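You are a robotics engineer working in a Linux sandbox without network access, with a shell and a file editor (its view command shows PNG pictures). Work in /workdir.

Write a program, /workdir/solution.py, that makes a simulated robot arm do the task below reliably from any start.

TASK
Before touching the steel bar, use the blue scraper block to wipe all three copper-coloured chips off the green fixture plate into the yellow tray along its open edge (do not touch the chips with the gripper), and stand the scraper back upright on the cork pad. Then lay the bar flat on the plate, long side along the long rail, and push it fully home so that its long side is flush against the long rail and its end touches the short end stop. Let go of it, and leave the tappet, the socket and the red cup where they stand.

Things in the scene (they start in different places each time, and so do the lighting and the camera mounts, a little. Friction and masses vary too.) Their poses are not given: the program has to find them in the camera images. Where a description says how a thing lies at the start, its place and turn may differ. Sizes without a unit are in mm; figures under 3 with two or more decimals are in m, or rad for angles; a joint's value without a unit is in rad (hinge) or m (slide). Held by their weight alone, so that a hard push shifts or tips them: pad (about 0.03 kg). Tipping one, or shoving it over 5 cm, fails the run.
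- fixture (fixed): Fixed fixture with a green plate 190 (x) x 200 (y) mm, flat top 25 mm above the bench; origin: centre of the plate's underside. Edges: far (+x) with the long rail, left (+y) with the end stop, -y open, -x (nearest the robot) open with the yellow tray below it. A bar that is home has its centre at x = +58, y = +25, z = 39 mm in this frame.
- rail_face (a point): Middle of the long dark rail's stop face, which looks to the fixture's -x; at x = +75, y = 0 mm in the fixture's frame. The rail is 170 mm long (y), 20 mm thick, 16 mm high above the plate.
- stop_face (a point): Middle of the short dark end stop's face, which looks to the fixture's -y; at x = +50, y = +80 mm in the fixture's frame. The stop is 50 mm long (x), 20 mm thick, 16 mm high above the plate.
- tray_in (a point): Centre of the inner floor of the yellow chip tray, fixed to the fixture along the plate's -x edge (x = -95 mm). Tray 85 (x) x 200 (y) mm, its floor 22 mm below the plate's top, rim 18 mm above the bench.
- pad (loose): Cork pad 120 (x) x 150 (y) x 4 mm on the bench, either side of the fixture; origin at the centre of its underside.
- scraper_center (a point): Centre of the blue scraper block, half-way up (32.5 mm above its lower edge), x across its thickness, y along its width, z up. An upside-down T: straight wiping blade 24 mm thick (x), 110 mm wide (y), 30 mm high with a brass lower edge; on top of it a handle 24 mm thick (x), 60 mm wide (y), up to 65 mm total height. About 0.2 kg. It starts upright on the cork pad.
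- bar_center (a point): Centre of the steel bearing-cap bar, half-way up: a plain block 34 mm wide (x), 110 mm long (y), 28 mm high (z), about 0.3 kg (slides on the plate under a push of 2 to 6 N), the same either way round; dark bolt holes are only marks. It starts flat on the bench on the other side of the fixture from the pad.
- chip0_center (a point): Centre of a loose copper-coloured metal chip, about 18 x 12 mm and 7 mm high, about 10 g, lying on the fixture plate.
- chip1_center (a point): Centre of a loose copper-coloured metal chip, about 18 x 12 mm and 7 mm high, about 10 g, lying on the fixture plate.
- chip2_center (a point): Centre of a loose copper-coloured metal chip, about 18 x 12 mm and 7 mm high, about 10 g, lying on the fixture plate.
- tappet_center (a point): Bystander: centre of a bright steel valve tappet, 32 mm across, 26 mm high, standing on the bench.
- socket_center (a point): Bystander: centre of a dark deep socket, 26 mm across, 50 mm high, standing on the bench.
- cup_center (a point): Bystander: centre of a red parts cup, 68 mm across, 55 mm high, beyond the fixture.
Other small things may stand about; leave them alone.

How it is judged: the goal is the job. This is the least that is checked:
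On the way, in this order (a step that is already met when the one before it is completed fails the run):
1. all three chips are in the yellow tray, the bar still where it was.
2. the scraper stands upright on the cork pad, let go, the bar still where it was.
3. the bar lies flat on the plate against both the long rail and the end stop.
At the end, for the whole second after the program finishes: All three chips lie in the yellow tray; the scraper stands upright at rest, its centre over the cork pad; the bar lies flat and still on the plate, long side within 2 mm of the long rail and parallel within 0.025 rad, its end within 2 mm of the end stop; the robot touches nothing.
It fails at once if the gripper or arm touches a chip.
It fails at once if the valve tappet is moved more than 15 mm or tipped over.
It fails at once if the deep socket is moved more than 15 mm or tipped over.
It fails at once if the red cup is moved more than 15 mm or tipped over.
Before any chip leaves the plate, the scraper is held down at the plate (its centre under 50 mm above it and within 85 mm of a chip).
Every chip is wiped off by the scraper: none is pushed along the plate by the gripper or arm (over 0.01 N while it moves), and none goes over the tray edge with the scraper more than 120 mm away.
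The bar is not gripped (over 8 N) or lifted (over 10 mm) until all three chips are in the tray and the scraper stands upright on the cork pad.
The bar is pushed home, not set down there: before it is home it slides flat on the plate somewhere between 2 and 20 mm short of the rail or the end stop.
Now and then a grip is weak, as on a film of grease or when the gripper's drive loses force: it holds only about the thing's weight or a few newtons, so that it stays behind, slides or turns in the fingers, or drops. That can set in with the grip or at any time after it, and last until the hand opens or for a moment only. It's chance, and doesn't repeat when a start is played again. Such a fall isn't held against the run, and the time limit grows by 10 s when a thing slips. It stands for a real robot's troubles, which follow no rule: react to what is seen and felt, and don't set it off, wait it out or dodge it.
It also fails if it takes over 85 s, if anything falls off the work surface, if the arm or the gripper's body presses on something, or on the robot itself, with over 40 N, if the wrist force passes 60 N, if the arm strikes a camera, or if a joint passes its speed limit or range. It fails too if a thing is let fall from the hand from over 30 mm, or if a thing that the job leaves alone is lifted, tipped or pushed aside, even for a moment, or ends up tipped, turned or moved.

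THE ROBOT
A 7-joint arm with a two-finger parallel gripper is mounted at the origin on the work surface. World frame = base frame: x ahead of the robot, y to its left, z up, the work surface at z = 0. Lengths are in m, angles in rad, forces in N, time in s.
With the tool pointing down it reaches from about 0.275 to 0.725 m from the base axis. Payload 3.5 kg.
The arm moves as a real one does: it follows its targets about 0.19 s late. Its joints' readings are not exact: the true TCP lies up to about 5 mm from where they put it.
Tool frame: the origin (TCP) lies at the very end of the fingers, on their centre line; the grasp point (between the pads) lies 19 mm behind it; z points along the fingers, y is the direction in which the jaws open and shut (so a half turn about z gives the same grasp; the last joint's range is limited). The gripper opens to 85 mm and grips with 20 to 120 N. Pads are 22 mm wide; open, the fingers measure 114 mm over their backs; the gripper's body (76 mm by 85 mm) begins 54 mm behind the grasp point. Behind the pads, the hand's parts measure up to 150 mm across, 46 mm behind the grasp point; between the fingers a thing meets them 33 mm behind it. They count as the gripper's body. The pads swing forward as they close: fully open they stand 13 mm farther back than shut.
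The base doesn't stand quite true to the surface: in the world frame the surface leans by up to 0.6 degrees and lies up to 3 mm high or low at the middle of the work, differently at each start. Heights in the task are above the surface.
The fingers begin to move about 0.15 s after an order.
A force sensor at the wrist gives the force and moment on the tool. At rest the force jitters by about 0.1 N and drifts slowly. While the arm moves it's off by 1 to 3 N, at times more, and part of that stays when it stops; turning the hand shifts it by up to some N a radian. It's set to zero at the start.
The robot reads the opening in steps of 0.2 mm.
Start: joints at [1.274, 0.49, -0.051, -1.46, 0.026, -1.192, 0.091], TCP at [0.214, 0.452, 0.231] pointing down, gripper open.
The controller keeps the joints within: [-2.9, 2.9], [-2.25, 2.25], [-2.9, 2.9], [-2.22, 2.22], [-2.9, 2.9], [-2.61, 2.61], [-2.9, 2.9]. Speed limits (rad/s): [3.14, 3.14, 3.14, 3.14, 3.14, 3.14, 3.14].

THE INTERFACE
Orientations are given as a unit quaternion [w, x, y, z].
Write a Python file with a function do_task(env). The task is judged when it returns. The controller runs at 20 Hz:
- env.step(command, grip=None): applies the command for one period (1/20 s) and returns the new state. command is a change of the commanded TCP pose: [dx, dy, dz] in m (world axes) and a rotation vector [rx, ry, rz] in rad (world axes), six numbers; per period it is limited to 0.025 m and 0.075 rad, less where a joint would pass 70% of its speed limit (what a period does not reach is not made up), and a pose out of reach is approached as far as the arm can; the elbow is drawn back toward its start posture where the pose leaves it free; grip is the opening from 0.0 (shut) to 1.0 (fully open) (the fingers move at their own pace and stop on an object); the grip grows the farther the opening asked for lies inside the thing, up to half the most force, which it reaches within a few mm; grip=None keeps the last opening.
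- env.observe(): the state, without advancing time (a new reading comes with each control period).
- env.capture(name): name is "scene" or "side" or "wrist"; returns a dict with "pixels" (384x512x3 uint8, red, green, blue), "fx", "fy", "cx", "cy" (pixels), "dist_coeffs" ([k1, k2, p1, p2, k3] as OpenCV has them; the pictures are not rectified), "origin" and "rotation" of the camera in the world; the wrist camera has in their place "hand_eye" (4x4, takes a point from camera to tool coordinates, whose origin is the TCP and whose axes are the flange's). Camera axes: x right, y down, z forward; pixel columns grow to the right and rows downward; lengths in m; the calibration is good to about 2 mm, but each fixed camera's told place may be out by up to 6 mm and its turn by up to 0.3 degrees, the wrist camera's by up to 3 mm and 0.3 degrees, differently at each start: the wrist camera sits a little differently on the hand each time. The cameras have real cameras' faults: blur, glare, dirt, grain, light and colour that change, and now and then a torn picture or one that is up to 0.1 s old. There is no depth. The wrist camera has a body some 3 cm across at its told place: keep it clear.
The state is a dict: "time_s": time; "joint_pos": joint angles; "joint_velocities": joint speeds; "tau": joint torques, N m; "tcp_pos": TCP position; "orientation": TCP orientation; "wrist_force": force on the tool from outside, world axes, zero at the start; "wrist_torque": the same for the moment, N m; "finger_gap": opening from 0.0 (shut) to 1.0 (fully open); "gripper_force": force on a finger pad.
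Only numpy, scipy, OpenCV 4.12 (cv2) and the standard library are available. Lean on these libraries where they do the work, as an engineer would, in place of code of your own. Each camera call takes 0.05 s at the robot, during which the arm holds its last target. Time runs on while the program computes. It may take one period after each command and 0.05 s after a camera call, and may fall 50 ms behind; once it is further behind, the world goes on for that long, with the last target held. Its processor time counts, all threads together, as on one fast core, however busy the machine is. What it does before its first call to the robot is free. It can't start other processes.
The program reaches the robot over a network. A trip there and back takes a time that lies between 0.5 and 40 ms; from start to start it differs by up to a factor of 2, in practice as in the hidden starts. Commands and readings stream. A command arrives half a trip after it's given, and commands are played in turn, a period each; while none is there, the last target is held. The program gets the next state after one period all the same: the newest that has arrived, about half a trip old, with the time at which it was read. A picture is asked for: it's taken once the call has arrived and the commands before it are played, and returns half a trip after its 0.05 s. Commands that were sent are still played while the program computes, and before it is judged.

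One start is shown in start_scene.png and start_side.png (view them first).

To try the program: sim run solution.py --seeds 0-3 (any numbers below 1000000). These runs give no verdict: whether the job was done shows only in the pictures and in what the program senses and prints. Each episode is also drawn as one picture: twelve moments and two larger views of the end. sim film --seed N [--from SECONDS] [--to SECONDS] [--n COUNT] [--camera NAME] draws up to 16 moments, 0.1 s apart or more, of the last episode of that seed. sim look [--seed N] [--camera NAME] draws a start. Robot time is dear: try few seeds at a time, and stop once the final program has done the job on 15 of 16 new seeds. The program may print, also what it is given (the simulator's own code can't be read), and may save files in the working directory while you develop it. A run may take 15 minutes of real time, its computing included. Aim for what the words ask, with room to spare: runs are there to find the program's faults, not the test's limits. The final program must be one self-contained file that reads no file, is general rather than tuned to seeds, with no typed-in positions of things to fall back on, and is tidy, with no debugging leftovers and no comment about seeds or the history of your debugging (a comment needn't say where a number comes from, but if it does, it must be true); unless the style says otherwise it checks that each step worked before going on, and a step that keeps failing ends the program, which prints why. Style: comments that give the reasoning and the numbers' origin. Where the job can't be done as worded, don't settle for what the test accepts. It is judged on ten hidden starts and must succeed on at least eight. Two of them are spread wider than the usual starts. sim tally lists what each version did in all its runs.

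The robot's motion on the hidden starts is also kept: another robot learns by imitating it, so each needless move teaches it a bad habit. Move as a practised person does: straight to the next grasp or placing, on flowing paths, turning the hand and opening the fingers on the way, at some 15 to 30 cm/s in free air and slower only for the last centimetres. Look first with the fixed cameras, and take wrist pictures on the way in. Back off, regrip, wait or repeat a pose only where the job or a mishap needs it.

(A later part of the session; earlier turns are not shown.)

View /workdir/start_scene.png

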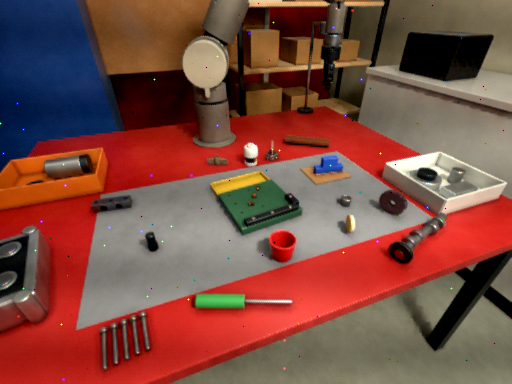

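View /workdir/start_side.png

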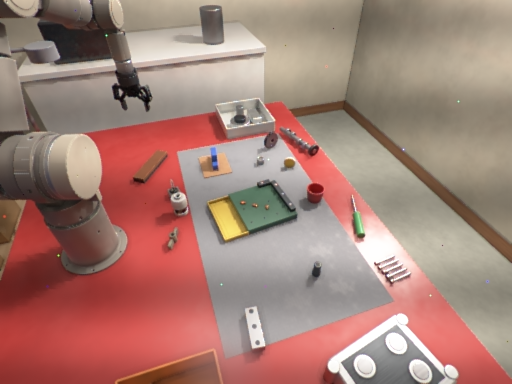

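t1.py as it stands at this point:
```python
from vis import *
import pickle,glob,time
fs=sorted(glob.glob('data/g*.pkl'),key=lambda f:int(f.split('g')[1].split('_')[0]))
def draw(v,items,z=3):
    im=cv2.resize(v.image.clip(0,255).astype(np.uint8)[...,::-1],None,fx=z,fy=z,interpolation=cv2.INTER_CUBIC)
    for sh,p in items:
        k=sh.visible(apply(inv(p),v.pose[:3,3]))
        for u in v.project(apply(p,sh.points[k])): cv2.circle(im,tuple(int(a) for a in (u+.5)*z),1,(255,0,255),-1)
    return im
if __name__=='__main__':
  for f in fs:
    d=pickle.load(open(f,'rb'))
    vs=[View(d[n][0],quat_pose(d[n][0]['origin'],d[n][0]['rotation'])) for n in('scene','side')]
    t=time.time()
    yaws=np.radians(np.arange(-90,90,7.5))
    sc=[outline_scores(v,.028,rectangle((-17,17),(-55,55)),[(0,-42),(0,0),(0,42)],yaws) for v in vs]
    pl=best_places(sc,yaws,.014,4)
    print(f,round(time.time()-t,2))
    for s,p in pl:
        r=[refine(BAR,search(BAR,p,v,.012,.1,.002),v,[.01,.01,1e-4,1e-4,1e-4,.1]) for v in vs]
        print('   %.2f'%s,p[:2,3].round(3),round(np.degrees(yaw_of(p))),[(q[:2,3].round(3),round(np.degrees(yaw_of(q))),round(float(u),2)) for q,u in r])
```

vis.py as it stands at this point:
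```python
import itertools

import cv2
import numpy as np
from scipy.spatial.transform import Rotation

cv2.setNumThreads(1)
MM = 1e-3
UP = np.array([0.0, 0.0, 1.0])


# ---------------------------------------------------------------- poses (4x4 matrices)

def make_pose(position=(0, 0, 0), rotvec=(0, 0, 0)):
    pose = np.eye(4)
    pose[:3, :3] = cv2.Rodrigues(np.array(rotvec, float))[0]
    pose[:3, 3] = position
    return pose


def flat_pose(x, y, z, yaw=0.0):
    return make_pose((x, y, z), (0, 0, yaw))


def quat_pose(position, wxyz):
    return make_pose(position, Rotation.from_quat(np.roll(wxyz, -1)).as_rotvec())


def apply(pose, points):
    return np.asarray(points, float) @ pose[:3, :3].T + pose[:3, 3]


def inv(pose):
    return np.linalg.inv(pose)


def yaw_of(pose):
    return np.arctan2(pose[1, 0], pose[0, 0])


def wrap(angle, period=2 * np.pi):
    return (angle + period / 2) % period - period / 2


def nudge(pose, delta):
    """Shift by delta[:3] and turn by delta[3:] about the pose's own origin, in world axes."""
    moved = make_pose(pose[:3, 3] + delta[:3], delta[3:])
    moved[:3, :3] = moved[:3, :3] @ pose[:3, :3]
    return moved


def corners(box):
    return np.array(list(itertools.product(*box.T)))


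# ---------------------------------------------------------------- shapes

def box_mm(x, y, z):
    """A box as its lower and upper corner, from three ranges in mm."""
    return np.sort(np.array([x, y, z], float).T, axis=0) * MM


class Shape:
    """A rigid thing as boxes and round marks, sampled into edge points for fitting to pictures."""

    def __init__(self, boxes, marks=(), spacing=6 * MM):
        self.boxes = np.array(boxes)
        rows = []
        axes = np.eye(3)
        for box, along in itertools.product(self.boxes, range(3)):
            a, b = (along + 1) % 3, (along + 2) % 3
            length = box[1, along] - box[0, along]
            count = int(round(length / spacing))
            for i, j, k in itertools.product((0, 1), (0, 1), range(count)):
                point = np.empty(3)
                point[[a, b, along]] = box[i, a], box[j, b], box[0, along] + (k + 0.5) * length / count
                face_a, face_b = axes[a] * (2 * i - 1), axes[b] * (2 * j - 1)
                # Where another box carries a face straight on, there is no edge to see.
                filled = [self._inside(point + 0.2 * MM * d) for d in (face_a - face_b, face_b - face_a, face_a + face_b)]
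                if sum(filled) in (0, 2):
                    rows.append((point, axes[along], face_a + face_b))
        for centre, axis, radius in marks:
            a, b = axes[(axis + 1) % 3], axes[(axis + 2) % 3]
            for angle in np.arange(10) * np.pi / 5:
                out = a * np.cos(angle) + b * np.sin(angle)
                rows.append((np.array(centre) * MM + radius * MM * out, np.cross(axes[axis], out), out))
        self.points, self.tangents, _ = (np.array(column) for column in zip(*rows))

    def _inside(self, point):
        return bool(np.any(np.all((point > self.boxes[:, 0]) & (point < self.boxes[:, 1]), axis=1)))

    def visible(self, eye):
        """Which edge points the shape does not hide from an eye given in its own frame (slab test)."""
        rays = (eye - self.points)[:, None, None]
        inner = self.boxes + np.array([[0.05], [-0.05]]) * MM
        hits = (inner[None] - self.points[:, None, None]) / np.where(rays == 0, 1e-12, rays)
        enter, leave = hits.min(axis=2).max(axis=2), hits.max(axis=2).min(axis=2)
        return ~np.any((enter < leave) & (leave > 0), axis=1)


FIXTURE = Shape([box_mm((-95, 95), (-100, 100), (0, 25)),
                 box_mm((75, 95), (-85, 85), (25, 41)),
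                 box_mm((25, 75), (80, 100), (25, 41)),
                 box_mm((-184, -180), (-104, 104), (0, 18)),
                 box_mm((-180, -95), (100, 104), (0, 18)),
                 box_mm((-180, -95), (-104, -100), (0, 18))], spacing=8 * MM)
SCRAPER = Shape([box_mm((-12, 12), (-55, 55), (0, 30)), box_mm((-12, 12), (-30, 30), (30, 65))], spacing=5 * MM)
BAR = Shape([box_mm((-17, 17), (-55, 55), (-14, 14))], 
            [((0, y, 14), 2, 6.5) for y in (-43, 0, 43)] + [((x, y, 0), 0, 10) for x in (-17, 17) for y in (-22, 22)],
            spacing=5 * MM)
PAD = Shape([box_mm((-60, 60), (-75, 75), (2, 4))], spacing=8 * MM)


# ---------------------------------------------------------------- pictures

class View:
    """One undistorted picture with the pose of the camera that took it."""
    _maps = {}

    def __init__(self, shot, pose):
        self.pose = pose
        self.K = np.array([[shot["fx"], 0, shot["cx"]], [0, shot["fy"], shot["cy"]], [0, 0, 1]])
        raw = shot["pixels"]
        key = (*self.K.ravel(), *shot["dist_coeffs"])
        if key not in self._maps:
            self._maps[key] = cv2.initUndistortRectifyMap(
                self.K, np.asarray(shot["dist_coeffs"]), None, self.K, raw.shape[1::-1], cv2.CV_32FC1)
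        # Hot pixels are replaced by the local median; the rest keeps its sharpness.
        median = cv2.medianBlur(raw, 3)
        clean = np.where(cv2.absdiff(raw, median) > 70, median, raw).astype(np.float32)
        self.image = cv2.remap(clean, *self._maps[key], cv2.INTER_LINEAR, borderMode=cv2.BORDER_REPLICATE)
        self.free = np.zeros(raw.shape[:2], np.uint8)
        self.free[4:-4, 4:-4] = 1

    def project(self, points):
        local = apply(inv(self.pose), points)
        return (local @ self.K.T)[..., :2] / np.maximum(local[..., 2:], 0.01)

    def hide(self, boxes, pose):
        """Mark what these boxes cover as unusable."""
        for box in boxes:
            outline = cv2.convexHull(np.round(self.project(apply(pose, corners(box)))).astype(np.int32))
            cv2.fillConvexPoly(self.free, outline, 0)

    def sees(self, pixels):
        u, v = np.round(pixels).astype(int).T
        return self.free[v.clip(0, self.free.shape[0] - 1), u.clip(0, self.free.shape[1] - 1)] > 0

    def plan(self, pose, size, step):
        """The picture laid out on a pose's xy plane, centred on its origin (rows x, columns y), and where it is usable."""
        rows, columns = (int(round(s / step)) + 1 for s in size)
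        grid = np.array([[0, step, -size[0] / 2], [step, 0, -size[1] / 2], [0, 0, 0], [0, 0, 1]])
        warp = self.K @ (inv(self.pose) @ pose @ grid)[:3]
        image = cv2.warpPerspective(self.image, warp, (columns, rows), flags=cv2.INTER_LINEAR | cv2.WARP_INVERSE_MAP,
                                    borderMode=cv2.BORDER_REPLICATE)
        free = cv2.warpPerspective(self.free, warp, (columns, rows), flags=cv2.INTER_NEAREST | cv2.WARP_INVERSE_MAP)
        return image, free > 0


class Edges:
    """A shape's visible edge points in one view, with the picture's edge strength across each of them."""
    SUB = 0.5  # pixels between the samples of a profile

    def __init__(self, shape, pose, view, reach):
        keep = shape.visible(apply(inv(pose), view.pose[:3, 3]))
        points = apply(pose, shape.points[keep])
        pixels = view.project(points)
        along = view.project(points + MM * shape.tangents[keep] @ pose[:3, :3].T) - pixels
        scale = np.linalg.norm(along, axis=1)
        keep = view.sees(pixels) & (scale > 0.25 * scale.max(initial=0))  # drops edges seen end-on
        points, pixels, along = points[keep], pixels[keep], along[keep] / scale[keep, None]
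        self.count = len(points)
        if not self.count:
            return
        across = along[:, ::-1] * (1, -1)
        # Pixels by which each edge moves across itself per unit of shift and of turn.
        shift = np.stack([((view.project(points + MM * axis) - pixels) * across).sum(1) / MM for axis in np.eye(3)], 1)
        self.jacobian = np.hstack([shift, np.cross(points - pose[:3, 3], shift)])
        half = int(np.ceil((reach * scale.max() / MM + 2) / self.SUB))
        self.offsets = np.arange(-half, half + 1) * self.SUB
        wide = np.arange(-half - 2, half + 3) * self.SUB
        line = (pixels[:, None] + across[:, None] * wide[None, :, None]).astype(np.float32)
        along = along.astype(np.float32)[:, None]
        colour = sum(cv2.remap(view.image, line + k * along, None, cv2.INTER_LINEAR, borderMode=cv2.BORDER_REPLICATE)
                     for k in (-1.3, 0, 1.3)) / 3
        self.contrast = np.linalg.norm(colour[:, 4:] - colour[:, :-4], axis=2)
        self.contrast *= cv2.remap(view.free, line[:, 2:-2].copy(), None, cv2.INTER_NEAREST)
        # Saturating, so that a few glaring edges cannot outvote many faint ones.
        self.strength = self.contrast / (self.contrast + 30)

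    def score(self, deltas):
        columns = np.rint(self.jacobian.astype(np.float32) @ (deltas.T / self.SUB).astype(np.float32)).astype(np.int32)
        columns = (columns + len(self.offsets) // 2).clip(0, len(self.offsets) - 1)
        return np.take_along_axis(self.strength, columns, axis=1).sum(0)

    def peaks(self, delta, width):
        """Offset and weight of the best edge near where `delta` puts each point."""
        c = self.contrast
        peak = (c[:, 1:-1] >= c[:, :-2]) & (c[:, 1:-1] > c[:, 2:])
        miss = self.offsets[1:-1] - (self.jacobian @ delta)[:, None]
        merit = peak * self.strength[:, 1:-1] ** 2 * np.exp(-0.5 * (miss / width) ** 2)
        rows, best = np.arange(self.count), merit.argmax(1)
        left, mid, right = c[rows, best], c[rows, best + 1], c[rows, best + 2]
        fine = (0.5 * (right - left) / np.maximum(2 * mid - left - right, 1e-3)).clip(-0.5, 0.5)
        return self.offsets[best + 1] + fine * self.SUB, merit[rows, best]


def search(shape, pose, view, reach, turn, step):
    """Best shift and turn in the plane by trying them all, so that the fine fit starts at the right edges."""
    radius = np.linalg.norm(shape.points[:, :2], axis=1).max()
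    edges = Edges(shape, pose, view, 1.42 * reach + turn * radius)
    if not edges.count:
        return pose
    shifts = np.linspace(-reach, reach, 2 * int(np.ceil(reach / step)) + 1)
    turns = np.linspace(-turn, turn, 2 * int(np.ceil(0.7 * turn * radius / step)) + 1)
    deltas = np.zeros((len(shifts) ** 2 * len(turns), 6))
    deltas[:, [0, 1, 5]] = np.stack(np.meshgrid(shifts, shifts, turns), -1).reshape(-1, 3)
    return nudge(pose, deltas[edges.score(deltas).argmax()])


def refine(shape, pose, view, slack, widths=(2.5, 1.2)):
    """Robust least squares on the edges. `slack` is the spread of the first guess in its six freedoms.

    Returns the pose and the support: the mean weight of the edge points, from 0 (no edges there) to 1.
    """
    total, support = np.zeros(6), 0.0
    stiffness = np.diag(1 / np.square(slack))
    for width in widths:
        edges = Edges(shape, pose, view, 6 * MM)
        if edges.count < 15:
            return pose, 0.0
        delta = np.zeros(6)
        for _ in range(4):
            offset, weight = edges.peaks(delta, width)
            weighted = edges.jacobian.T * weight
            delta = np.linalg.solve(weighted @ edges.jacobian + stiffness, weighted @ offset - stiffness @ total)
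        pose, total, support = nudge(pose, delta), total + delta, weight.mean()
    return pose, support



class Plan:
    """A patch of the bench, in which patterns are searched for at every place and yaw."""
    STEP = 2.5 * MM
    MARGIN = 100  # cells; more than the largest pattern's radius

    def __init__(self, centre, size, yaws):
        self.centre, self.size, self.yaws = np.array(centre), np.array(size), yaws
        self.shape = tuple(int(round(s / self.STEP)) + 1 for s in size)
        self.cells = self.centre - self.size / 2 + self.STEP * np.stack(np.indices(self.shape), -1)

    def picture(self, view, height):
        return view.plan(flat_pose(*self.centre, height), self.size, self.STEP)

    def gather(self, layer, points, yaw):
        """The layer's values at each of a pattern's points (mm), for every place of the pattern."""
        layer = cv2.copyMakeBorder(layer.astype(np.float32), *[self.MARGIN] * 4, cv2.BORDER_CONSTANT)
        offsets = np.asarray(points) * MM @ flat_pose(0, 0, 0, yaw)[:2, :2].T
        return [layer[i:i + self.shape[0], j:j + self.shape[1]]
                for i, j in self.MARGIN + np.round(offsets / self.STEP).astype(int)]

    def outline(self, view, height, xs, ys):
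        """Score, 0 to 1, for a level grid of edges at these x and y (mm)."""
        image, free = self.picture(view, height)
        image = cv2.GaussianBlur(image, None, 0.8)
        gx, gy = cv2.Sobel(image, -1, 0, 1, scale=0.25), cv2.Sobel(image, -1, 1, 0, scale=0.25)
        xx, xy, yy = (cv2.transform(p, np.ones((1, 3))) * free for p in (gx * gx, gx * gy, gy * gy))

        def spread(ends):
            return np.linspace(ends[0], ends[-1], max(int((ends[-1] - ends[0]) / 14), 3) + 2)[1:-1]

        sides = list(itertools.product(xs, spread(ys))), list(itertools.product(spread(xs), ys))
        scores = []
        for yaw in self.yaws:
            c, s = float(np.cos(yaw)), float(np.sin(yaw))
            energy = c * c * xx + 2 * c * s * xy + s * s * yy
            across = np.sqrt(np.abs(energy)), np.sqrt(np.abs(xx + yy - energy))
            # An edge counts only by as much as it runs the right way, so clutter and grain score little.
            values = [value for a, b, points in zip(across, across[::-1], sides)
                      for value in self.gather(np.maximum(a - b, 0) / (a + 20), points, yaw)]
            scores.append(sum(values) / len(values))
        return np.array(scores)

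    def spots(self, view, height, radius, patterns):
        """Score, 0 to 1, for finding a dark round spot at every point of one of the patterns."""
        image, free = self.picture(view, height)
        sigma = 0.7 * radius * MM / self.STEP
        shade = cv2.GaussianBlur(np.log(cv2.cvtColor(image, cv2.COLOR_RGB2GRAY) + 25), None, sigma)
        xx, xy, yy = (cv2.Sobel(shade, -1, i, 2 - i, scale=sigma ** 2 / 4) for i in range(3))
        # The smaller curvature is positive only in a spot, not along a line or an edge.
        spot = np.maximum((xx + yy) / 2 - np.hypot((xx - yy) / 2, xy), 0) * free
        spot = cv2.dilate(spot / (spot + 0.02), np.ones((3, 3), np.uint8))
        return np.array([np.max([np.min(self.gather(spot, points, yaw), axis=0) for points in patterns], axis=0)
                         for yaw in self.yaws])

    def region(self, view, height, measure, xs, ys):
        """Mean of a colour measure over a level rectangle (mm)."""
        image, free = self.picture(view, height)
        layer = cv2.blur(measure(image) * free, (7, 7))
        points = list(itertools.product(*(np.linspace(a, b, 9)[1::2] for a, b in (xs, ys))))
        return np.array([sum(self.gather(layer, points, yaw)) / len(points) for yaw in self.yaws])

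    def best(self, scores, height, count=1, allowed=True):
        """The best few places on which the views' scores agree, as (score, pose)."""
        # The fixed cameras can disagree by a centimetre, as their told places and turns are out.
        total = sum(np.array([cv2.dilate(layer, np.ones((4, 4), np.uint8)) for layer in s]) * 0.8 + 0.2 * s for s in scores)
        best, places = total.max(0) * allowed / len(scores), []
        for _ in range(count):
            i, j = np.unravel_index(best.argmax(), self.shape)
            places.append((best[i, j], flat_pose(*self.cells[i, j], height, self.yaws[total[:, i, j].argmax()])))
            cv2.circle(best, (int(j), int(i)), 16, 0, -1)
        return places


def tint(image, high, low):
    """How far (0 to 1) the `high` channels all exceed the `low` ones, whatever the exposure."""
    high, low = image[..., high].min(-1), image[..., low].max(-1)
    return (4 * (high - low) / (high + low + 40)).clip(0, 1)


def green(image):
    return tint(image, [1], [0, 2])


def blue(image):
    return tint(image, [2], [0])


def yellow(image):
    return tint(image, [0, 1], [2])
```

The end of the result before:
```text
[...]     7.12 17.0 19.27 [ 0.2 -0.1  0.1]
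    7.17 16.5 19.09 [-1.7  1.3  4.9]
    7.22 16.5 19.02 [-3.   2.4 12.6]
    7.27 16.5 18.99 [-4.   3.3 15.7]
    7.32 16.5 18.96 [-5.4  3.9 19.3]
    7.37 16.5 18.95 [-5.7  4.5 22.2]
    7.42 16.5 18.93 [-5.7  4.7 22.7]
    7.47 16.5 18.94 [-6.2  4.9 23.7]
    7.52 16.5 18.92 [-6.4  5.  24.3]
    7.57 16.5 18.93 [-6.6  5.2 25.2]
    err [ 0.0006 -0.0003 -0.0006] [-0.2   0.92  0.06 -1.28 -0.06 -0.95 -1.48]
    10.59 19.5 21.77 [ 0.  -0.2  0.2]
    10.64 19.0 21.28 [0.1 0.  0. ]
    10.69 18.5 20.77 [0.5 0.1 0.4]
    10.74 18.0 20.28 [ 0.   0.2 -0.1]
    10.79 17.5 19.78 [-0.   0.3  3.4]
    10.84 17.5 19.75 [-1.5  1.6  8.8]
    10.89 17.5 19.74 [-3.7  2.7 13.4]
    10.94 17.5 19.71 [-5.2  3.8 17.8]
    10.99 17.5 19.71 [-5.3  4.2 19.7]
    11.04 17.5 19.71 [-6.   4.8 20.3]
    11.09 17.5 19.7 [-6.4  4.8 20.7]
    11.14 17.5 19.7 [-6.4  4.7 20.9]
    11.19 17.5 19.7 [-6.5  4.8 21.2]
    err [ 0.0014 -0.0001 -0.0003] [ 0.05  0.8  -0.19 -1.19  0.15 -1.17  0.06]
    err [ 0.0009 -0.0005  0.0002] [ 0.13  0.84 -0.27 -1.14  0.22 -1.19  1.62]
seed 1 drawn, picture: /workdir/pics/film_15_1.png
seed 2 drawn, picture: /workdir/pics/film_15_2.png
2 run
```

```bash
cd /workdir; cat > t4.py <<'E'
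from t1 import *
from scipy.optimize import least_squares
out=[]
for f in sorted(glob.glob('data/cal_*')):
    F,log,pics=pickle.load(open(f,'rb'))
    k=np.argmax([np.linalg.norm(s['wrist_force']) for c,s in log])
    for c,s in log[k-8:k+4]: print(round(s['time_s'],2),(c[:3,3]*1e3).round(1),(s['tcp_pos']*1e3).round(1),s['wrist_force'].round(1))
    for a,s in pics[1:]:
        T=quat_pose(s['tcp_pos'],s['orientation']);v=View(a,T@a['hand_eye'])
        g=s['finger_gap']*42.5
        v.hide([box_mm((-13,13),(k*(g-2),k*(g+16)),(-60,0)) for k in(-1,1)]+[box_mm((-20,20),(-70,70),(-90,-45))],T)
        p=search(FIXTURE,F,v,.02,.06,.003);p,u=refine(FIXTURE,p,v,[.01,.01,.01,.01,.01,.1])
        p,u=refine(FIXTURE,p,v,[.01,.01,.01,.01,.01,.1])
        print((p[:3,3]*1e3).round(1),np.degrees(Rotation.from_matrix(p[:3,:3]).as_rotvec()).round(2),round(u,2),'tcp in fix',(apply(inv(p),T[:3,3])*1e3).round(1),round(s['finger_gap'],2))
        out.append(draw(v,[(FIXTURE,p)],1))
    out2=v.plan(p@flat_pose(0,0,.025),(.22,.22),.0004)[0]; out3=v.plan(p@flat_pose(0,0,.0415),(.22,.22),.0004)[0]
o=np.hstack([out2,out3]);o[:,25::25]*=.7;o[25::25]*=.7
cv2.imwrite('pics/b.png',o[...,::-1].astype(np.uint8))
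cv2.imwrite('pics/a.png',np.vstack([np.hstack(out[i:i+3]) for i in range(0,12,3)]))
E
python3 t4.py
```

View /workdir/pics/a.png

View /workdir/pics/b.png

```text
7.37 [ 587.3 -159.7   16.5] [ 588.4 -160.4   19. ] [-5.7  4.5 22.2]
7.42 [ 587.3 -159.7   16.5] [ 588.4 -160.4   18.9] [-5.7  4.7 22.7]
7.47 [ 587.3 -159.7   16.5] [ 588.4 -160.4   18.9] [-6.2  4.9 23.7]
7.52 [ 587.3 -159.7   16.5] [ 588.4 -160.4   18.9] [-6.4  5.  24.3]
7.57 [ 587.3 -159.7   16.5] [ 588.4 -160.4   18.9] [-6.6  5.2 25.2]
7.69 [ 587.3 -159.7   17.2] [ 588.4 -160.4   18.9] [-7.   5.4 26.8]
7.74 [ 587.3 -159.7   18.9] [ 588.4 -160.4   18.9] [-6.9  5.5 26.9]
7.79 [ 587.3 -159.7   21.6] [ 588.4 -160.4   18.9] [-6.9  5.6 27.2]
7.84 [ 587.3 -159.7   24.8] [ 587.5 -160.2   19. ] [-16.5   9.9  46.4]
7.89 [ 587.3 -159.7   28.2] [ 585.6 -160.    19.6] [-15.1   6.2  31.6]
7.94 [ 587.3 -159.7   31.7] [ 585.4 -160.2   20. ] [-12.1   4.7  19.2]
7.99 [ 587.3 -159.7   34.9] [ 587.3 -160.5   20.6] [ 1.6 -0.1 -0.4]
[561.8 -89.1  -4.2] [  0.72  -0.44 -11.12] 0.35 tcp in fix [ 11.2 -21.6 164.7] 0.4
[562.  -88.2  -4.8] [  0.05   0.64 -11.27] 0.44 tcp in fix [ 40.2 -64.9  47.1] 0.4
[561.6 -88.1  -4.8] [  0.1    0.62 -11.28] 0.46 tcp in fix [ 40.2 -65.7  24.2] 0.4
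[561.6 -88.2  -4.9] [  0.04   0.6  -11.34] 0.46 tcp in fix [ 40.2 -65.4  25. ] 0.0
[558.7 -82.3   0.8] [ -0.17   0.12 -11.45] 0.3 tcp in fix [ 14.7  -0.6 159. ] 0.4
[562.8 -81.3  -4.4] [ -1.     0.18 -11.93] 0.34 tcp in fix [ 11.1  25.1 165.2] 0.4
8.01 [ 686.4 -109.7   11.5] [ 688.9 -106.6   19.5] [-5.1  3.5 16. ]
8.06 [ 686.4 -109.7   11.5] [ 688.9 -106.6   19.5] [-5.4  3.8 17. ]
8.11 [ 686.4 -109.7   11.5] [ 688.9 -106.6   19.5] [-5.2  3.7 17.1]
8.16 [ 686.4 -109.7   11.5] [ 688.9 -106.6   19.5] [-5.2  4.1 17.1]
8.28 [ 686.4 -109.7   12.3] [ 688.9 -106.6   19.5] [-5.7  3.7 17.7]
8.33 [ 686.4 -109.7   14.5] [ 688.9 -106.6   19.5] [-5.6  3.5 17.9]
8.38 [ 686.4 -109.7   17.7] [ 688.9 -106.6   19.5] [-5.7  3.4 18. ]
8.43 [ 686.4 -109.7   21.5] [ 687.9 -106.8   19.6] [-14.6   4.3  31.5]
8.48 [ 686.4 -109.7   25.7] [ 684.8 -107.4   20. ] [-25.7   4.2  36.5]
8.53 [ 686.4 -109.7   30. ] [ 686.8 -107.6   20.6] [1.9 0.  2.6]
8.58 [ 686.4 -109.7   33.8] [ 686.6 -107.    21.2] [-0.5  0.8 -1.5]
8.63 [ 686.4 -109.7   37. ] [ 686.7 -106.2   23.8] [-0.4  0.8 -0.7]
[629.  -46.3  -2.7] [ 0.39 -1.03 13.11] 0.36 tcp in fix [ 18.3 -30.3 168.7] 0.4
[628.1 -41.5  -2.4] [-0.18  0.61 13.49] 0.33 tcp in fix [ 43.6 -77.1  50.1] 0.4
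[629.  -44.8  -3.3] [-0.07  0.78 13.54] 0.33 tcp in fix [ 43.4 -74.1  23.4] 0.4
[629.4 -46.   -3.4] [-0.03  0.76 13.56] 0.3 tcp in fix [ 43.2 -73.1  24.2] 0.0
[627.4 -41.3  -5.6] [-1.06 -0.08 13.36] 0.31 tcp in fix [ 16.1  -9.8 170.9] 0.4
[633.7 -40.6  -2.6] [-0.16 -0.73 13.36] 0.32 tcp in fix [ 12.7  23.2 168.7] 0.4
```

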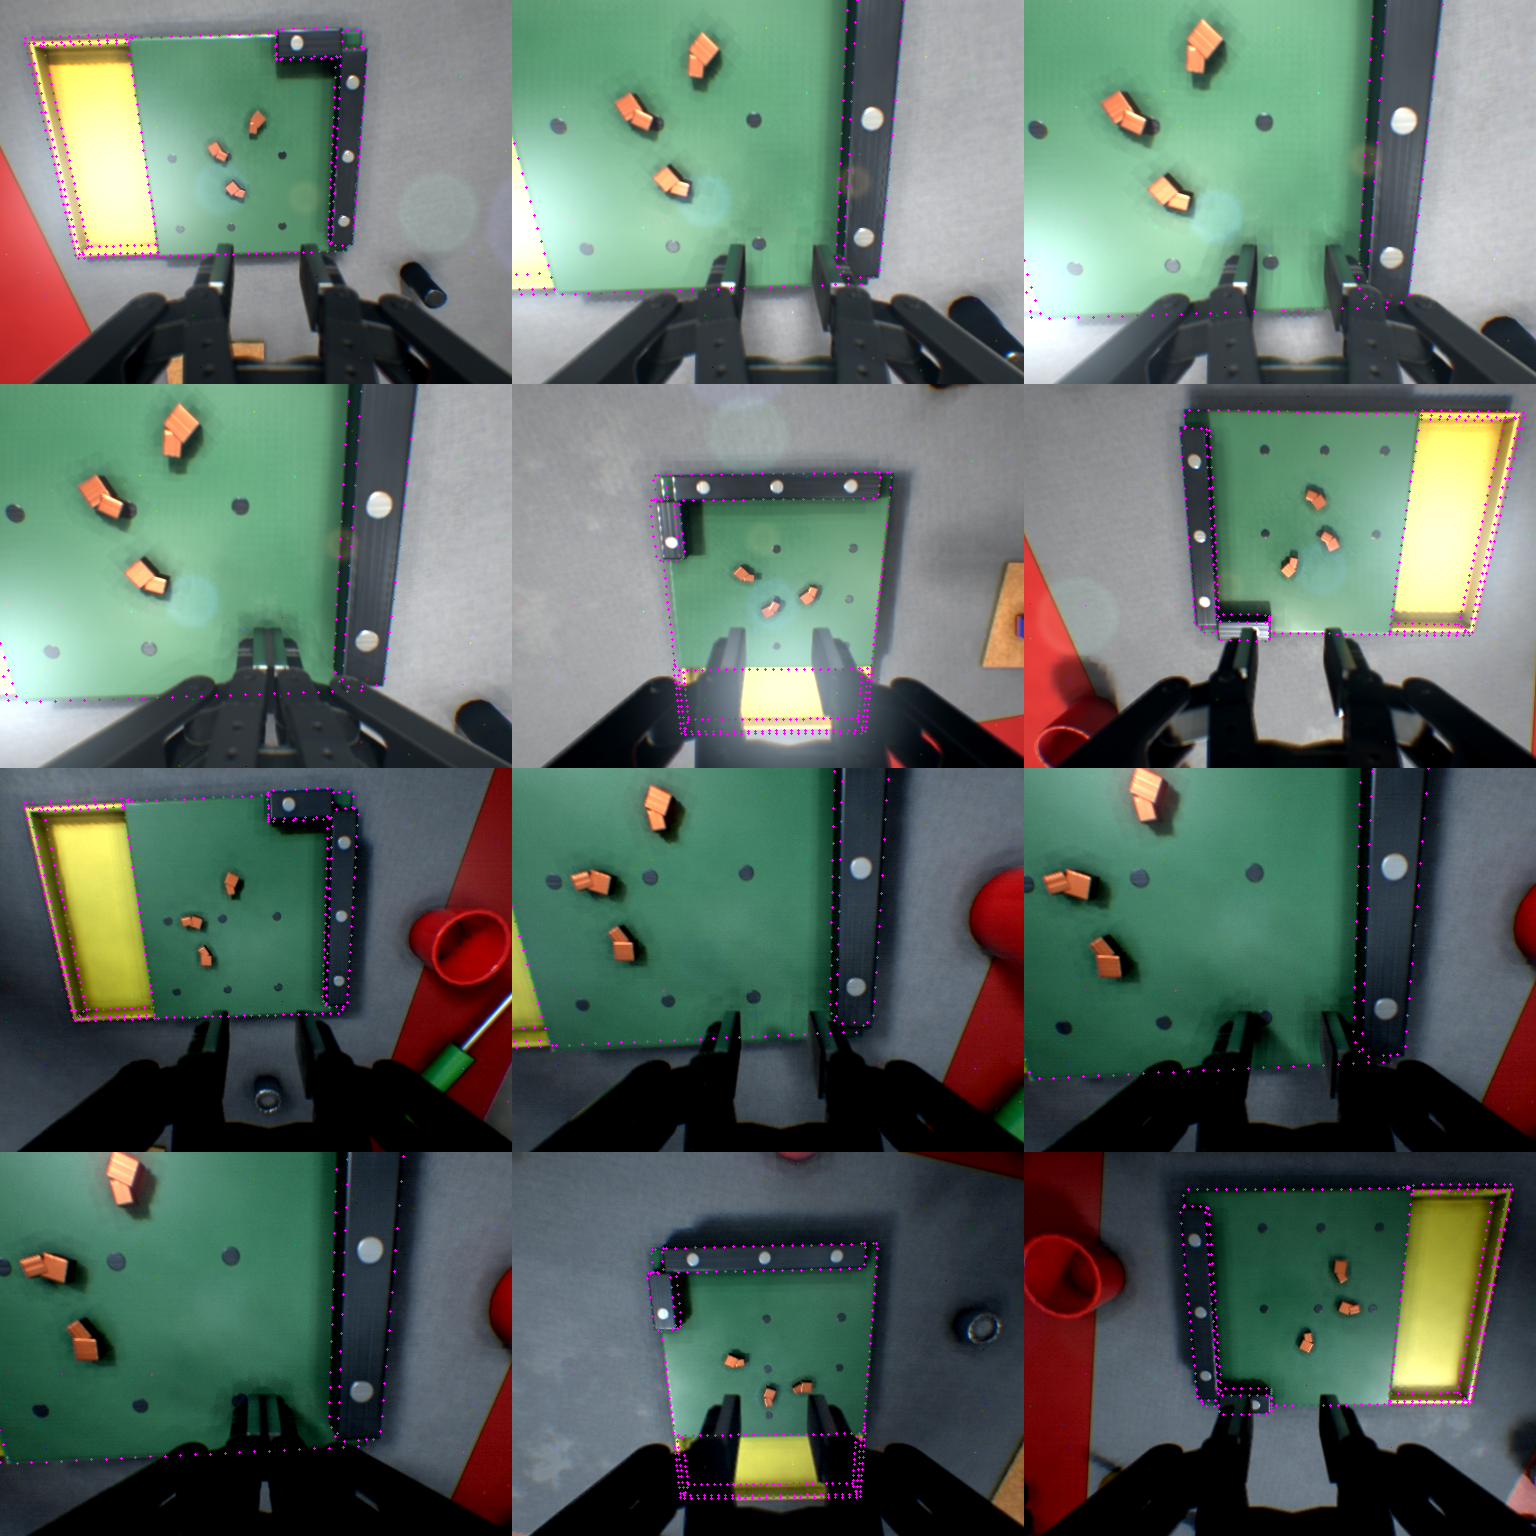

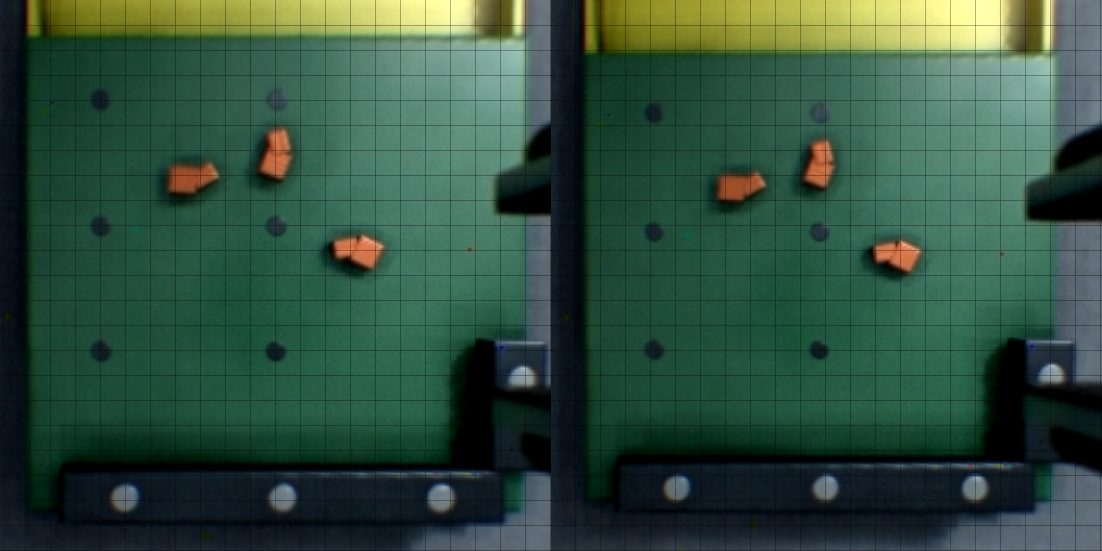

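```bash
cd /workdir; python3 - <<'E'
s=open('vis.py').read()
s=s.replace('''(-104, -100), (0, 18))], spacing=8 * MM)''','''(-104, -100), (0, 18))],
                [((x, y, 25), 2, 4) for x in (-70, -20, 30) for y in (-70, 0)]
                + [((x, y, 42.5), 2, 5.3) for x, y in ((85, -60), (85, 0), (85, 60), (40, 90))], spacing=8 * MM)''')
open('vis.py','w').write(s)
E
cat > t5.py <<'E'
from t1 import *
import matplotlib; matplotlib.use('Agg'); import matplotlib.pyplot as plt
fig,ax=plt.subplots(4,1,figsize=(16,12))
for i,f in enumerate(sorted(glob.glob('data/cal_*'))):
    F,log,pics=pickle.load(open(f,'rb'))
    t=np.array([s['time_s'] for c,s in log]);C=np.array([c[:3,3] for c,s in log]);M=np.array([s['tcp_pos'] for c,s in log])
    Cd=np.stack([np.interp(t-.2,t,C[:,k]) for k in range(3)],1)
    ax[2*i].plot(t,(M-Cd)*1e3);ax[2*i].grid();ax[2*i+1].plot(t[1:],np.diff(C,axis=0)*20);ax[2*i+1].grid()
plt.savefig('pics/a.png')
E
python3 t5.py
cat > t6.py <<'E'
from t1 import *
from scipy.optimize import least_squares
PADS=Shape([box_mm((-11,11),(k*42.5,k*50),(-50,-13)) for k in(-1,1)],spacing=1.5*MM)
def fing(a):
    v=View(a,a['hand_eye'])
    v.hide([box_mm((-20,20),(-70,70),(-90,-52))],np.eye(4))
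    p=search(PADS,np.eye(4),v,.007,0,.0005);p,u=refine(PADS,p,v,[.003,.003,.003,1e-5,1e-5,.003]);p,u=refine(PADS,p,v,[.003,.003,.003,1e-5,1e-5,.003])
    print('fingers',(p[:3,3]*1e3).round(1),round(u,2));return draw(v,[(PADS,p)],3)[700:1050,380:1250]
for f in sorted(glob.glob('data/cal_*')):
    F,log,pics=pickle.load(open(f,'rb'));obs=[]
    fing(pics[0][0])
    for a,s in pics[1:]:
        T=quat_pose(s['tcp_pos'],s['orientation']);v=View(a,T@a['hand_eye'])
        g=s['finger_gap']*42.5
        v.hide([box_mm((-13,13),(k*(g-2),k*(g+16)),(-60,0)) for k in(-1,1)]+[box_mm((-20,20),(-70,70),(-90,-45))],T)
        p=search(FIXTURE,F,v,.02,.06,.003)
        for _ in range(3):p,u=refine(FIXTURE,p,v,[.01,.01,.01,.01,.01,.1])
        print((p[:3,3]*1e3).round(1),np.degrees(Rotation.from_matrix(p[:3,:3]).as_rotvec()).round(2),round(u,2),'tcp in fix',(apply(inv(p),T[:3,3])*1e3).round(1),round(s['finger_gap'],2))
        obs.append((T,p))
    pts=np.array([(x,y,.025) for x in(-.09,.09) for y in(-.09,.09)])
    def res(z):
        E=make_pose(z[:3],z[3:6]);P=nudge(F,z[6:])
        return np.r_[np.concatenate([(apply(T@E@inv(T)@p,pts)-apply(P,pts)).ravel() for T,p in obs]),z[2]*3]*1e3
    r=least_squares(res,np.zeros(12));print('bundle',(r.x[:3]*1e3).round(1),np.degrees(r.x[3:6]).round(2),r.fun.std())
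out=[fing(pickle.load(open(f,'rb'))['wrist'][0]) for f in fs]
cv2.imwrite('pics/b.png',np.vstack([np.hstack(out[i:i+2]) for i in range(0,8,2)]))
E
python3 t6.py
```

View /workdir/pics/a.png

View /workdir/pics/b.png

```text
fingers [-3.9 -0.1 -2.3] 0.31
[561.8 -89.1  -4.4] [  0.65  -0.34 -11.11] 0.38 tcp in fix [ 10.9 -21.8 164.8] 0.4
[561.8 -88.3  -4.6] [  0.07   0.41 -11.2 ] 0.42 tcp in fix [ 40.5 -64.8  46.7] 0.4
[561.2 -82.8  -1.2] [ -1.33   1.84 -12.05] 0.22 tcp in fix [ 42.2 -70.8  19.5] 0.4
[562.4 -81.4  -3.6] [ -0.48   1.13 -11.62] 0.23 tcp in fix [ 40.9 -72.3  23.3] 0.0
[557.5 -85.   -5.1] [  0.58   0.68 -11.47] 0.41 tcp in fix [ 13.5   4.3 165. ] 0.4
[562.4 -82.5  -4.1] [ -0.89   0.18 -11.59] 0.36 tcp in fix [ 11.4  26.6 164.8] 0.4
bundle [ 0.8 -0.5  0. ] [-0.22  0.59 -0.9 ] 2.0644552093263386
fingers [-3.  -2.7 -2.7] 0.27
[629.3 -46.1  -3.4] [ 0.26 -0.6  13.19] 0.36 tcp in fix [ 16.6 -30.6 169.5] 0.4
[629.1 -45.7  -3.3] [-0.33  1.16 13.46] 0.35 tcp in fix [ 43.2 -72.8  51.4] 0.4
[629.  -45.5  -3.3] [-0.25  1.22 13.49] 0.35 tcp in fix [ 43.4 -73.4  23.6] 0.4
[629.  -45.5  -3.3] [-0.28  1.27 13.48] 0.34 tcp in fix [ 43.3 -73.7  24.2] 0.0
[627.4 -41.8  -4.4] [-0.31  0.54 13.33] 0.36 tcp in fix [ 14.8  -6.9 170.1] 0.4
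[633.8 -40.7  -3.5] [-0.31 -0.35 13.41] 0.33 tcp in fix [ 11.5  22.9 169.7] 0.4
bundle [2.2 2.  0. ] [-0.33  0.01 -0.39] 0.7513538042304414
fingers [-6.7 -1.7  2.2] 0.28
fingers [-3.9 -0.1 -2.4] 0.31
fingers [-3.  -2.7 -2.7] 0.26
fingers [-1.4 -0.5 -3.9] 0.27
fingers [ 2.2 -0.8  0.1] 0.28
fingers [ 2.5  0.1 -0.4] 0.16
fingers [-5.5  3.   1.9] 0.24
fingers [-1.8 -1.6 -3.2] 0.32
fingers [ 0.8 -1.7 -2.1] 0.19
fingers [-1.6  0.5 -3.4] 0.29
fingers [-3.7 -2.6 -1. ] 0.35
fingers [-4.5  0.3 -1.5] 0.38
Traceback (most recent call last):
  File "/workdir/t5.py", line 2, in <module>
    import matplotlib; matplotlib.use('Agg'); import matplotlib.pyplot as plt
    ^^^^^^^^^^^^^^^^^
ModuleNotFoundError: No module named 'matplotlib'
```

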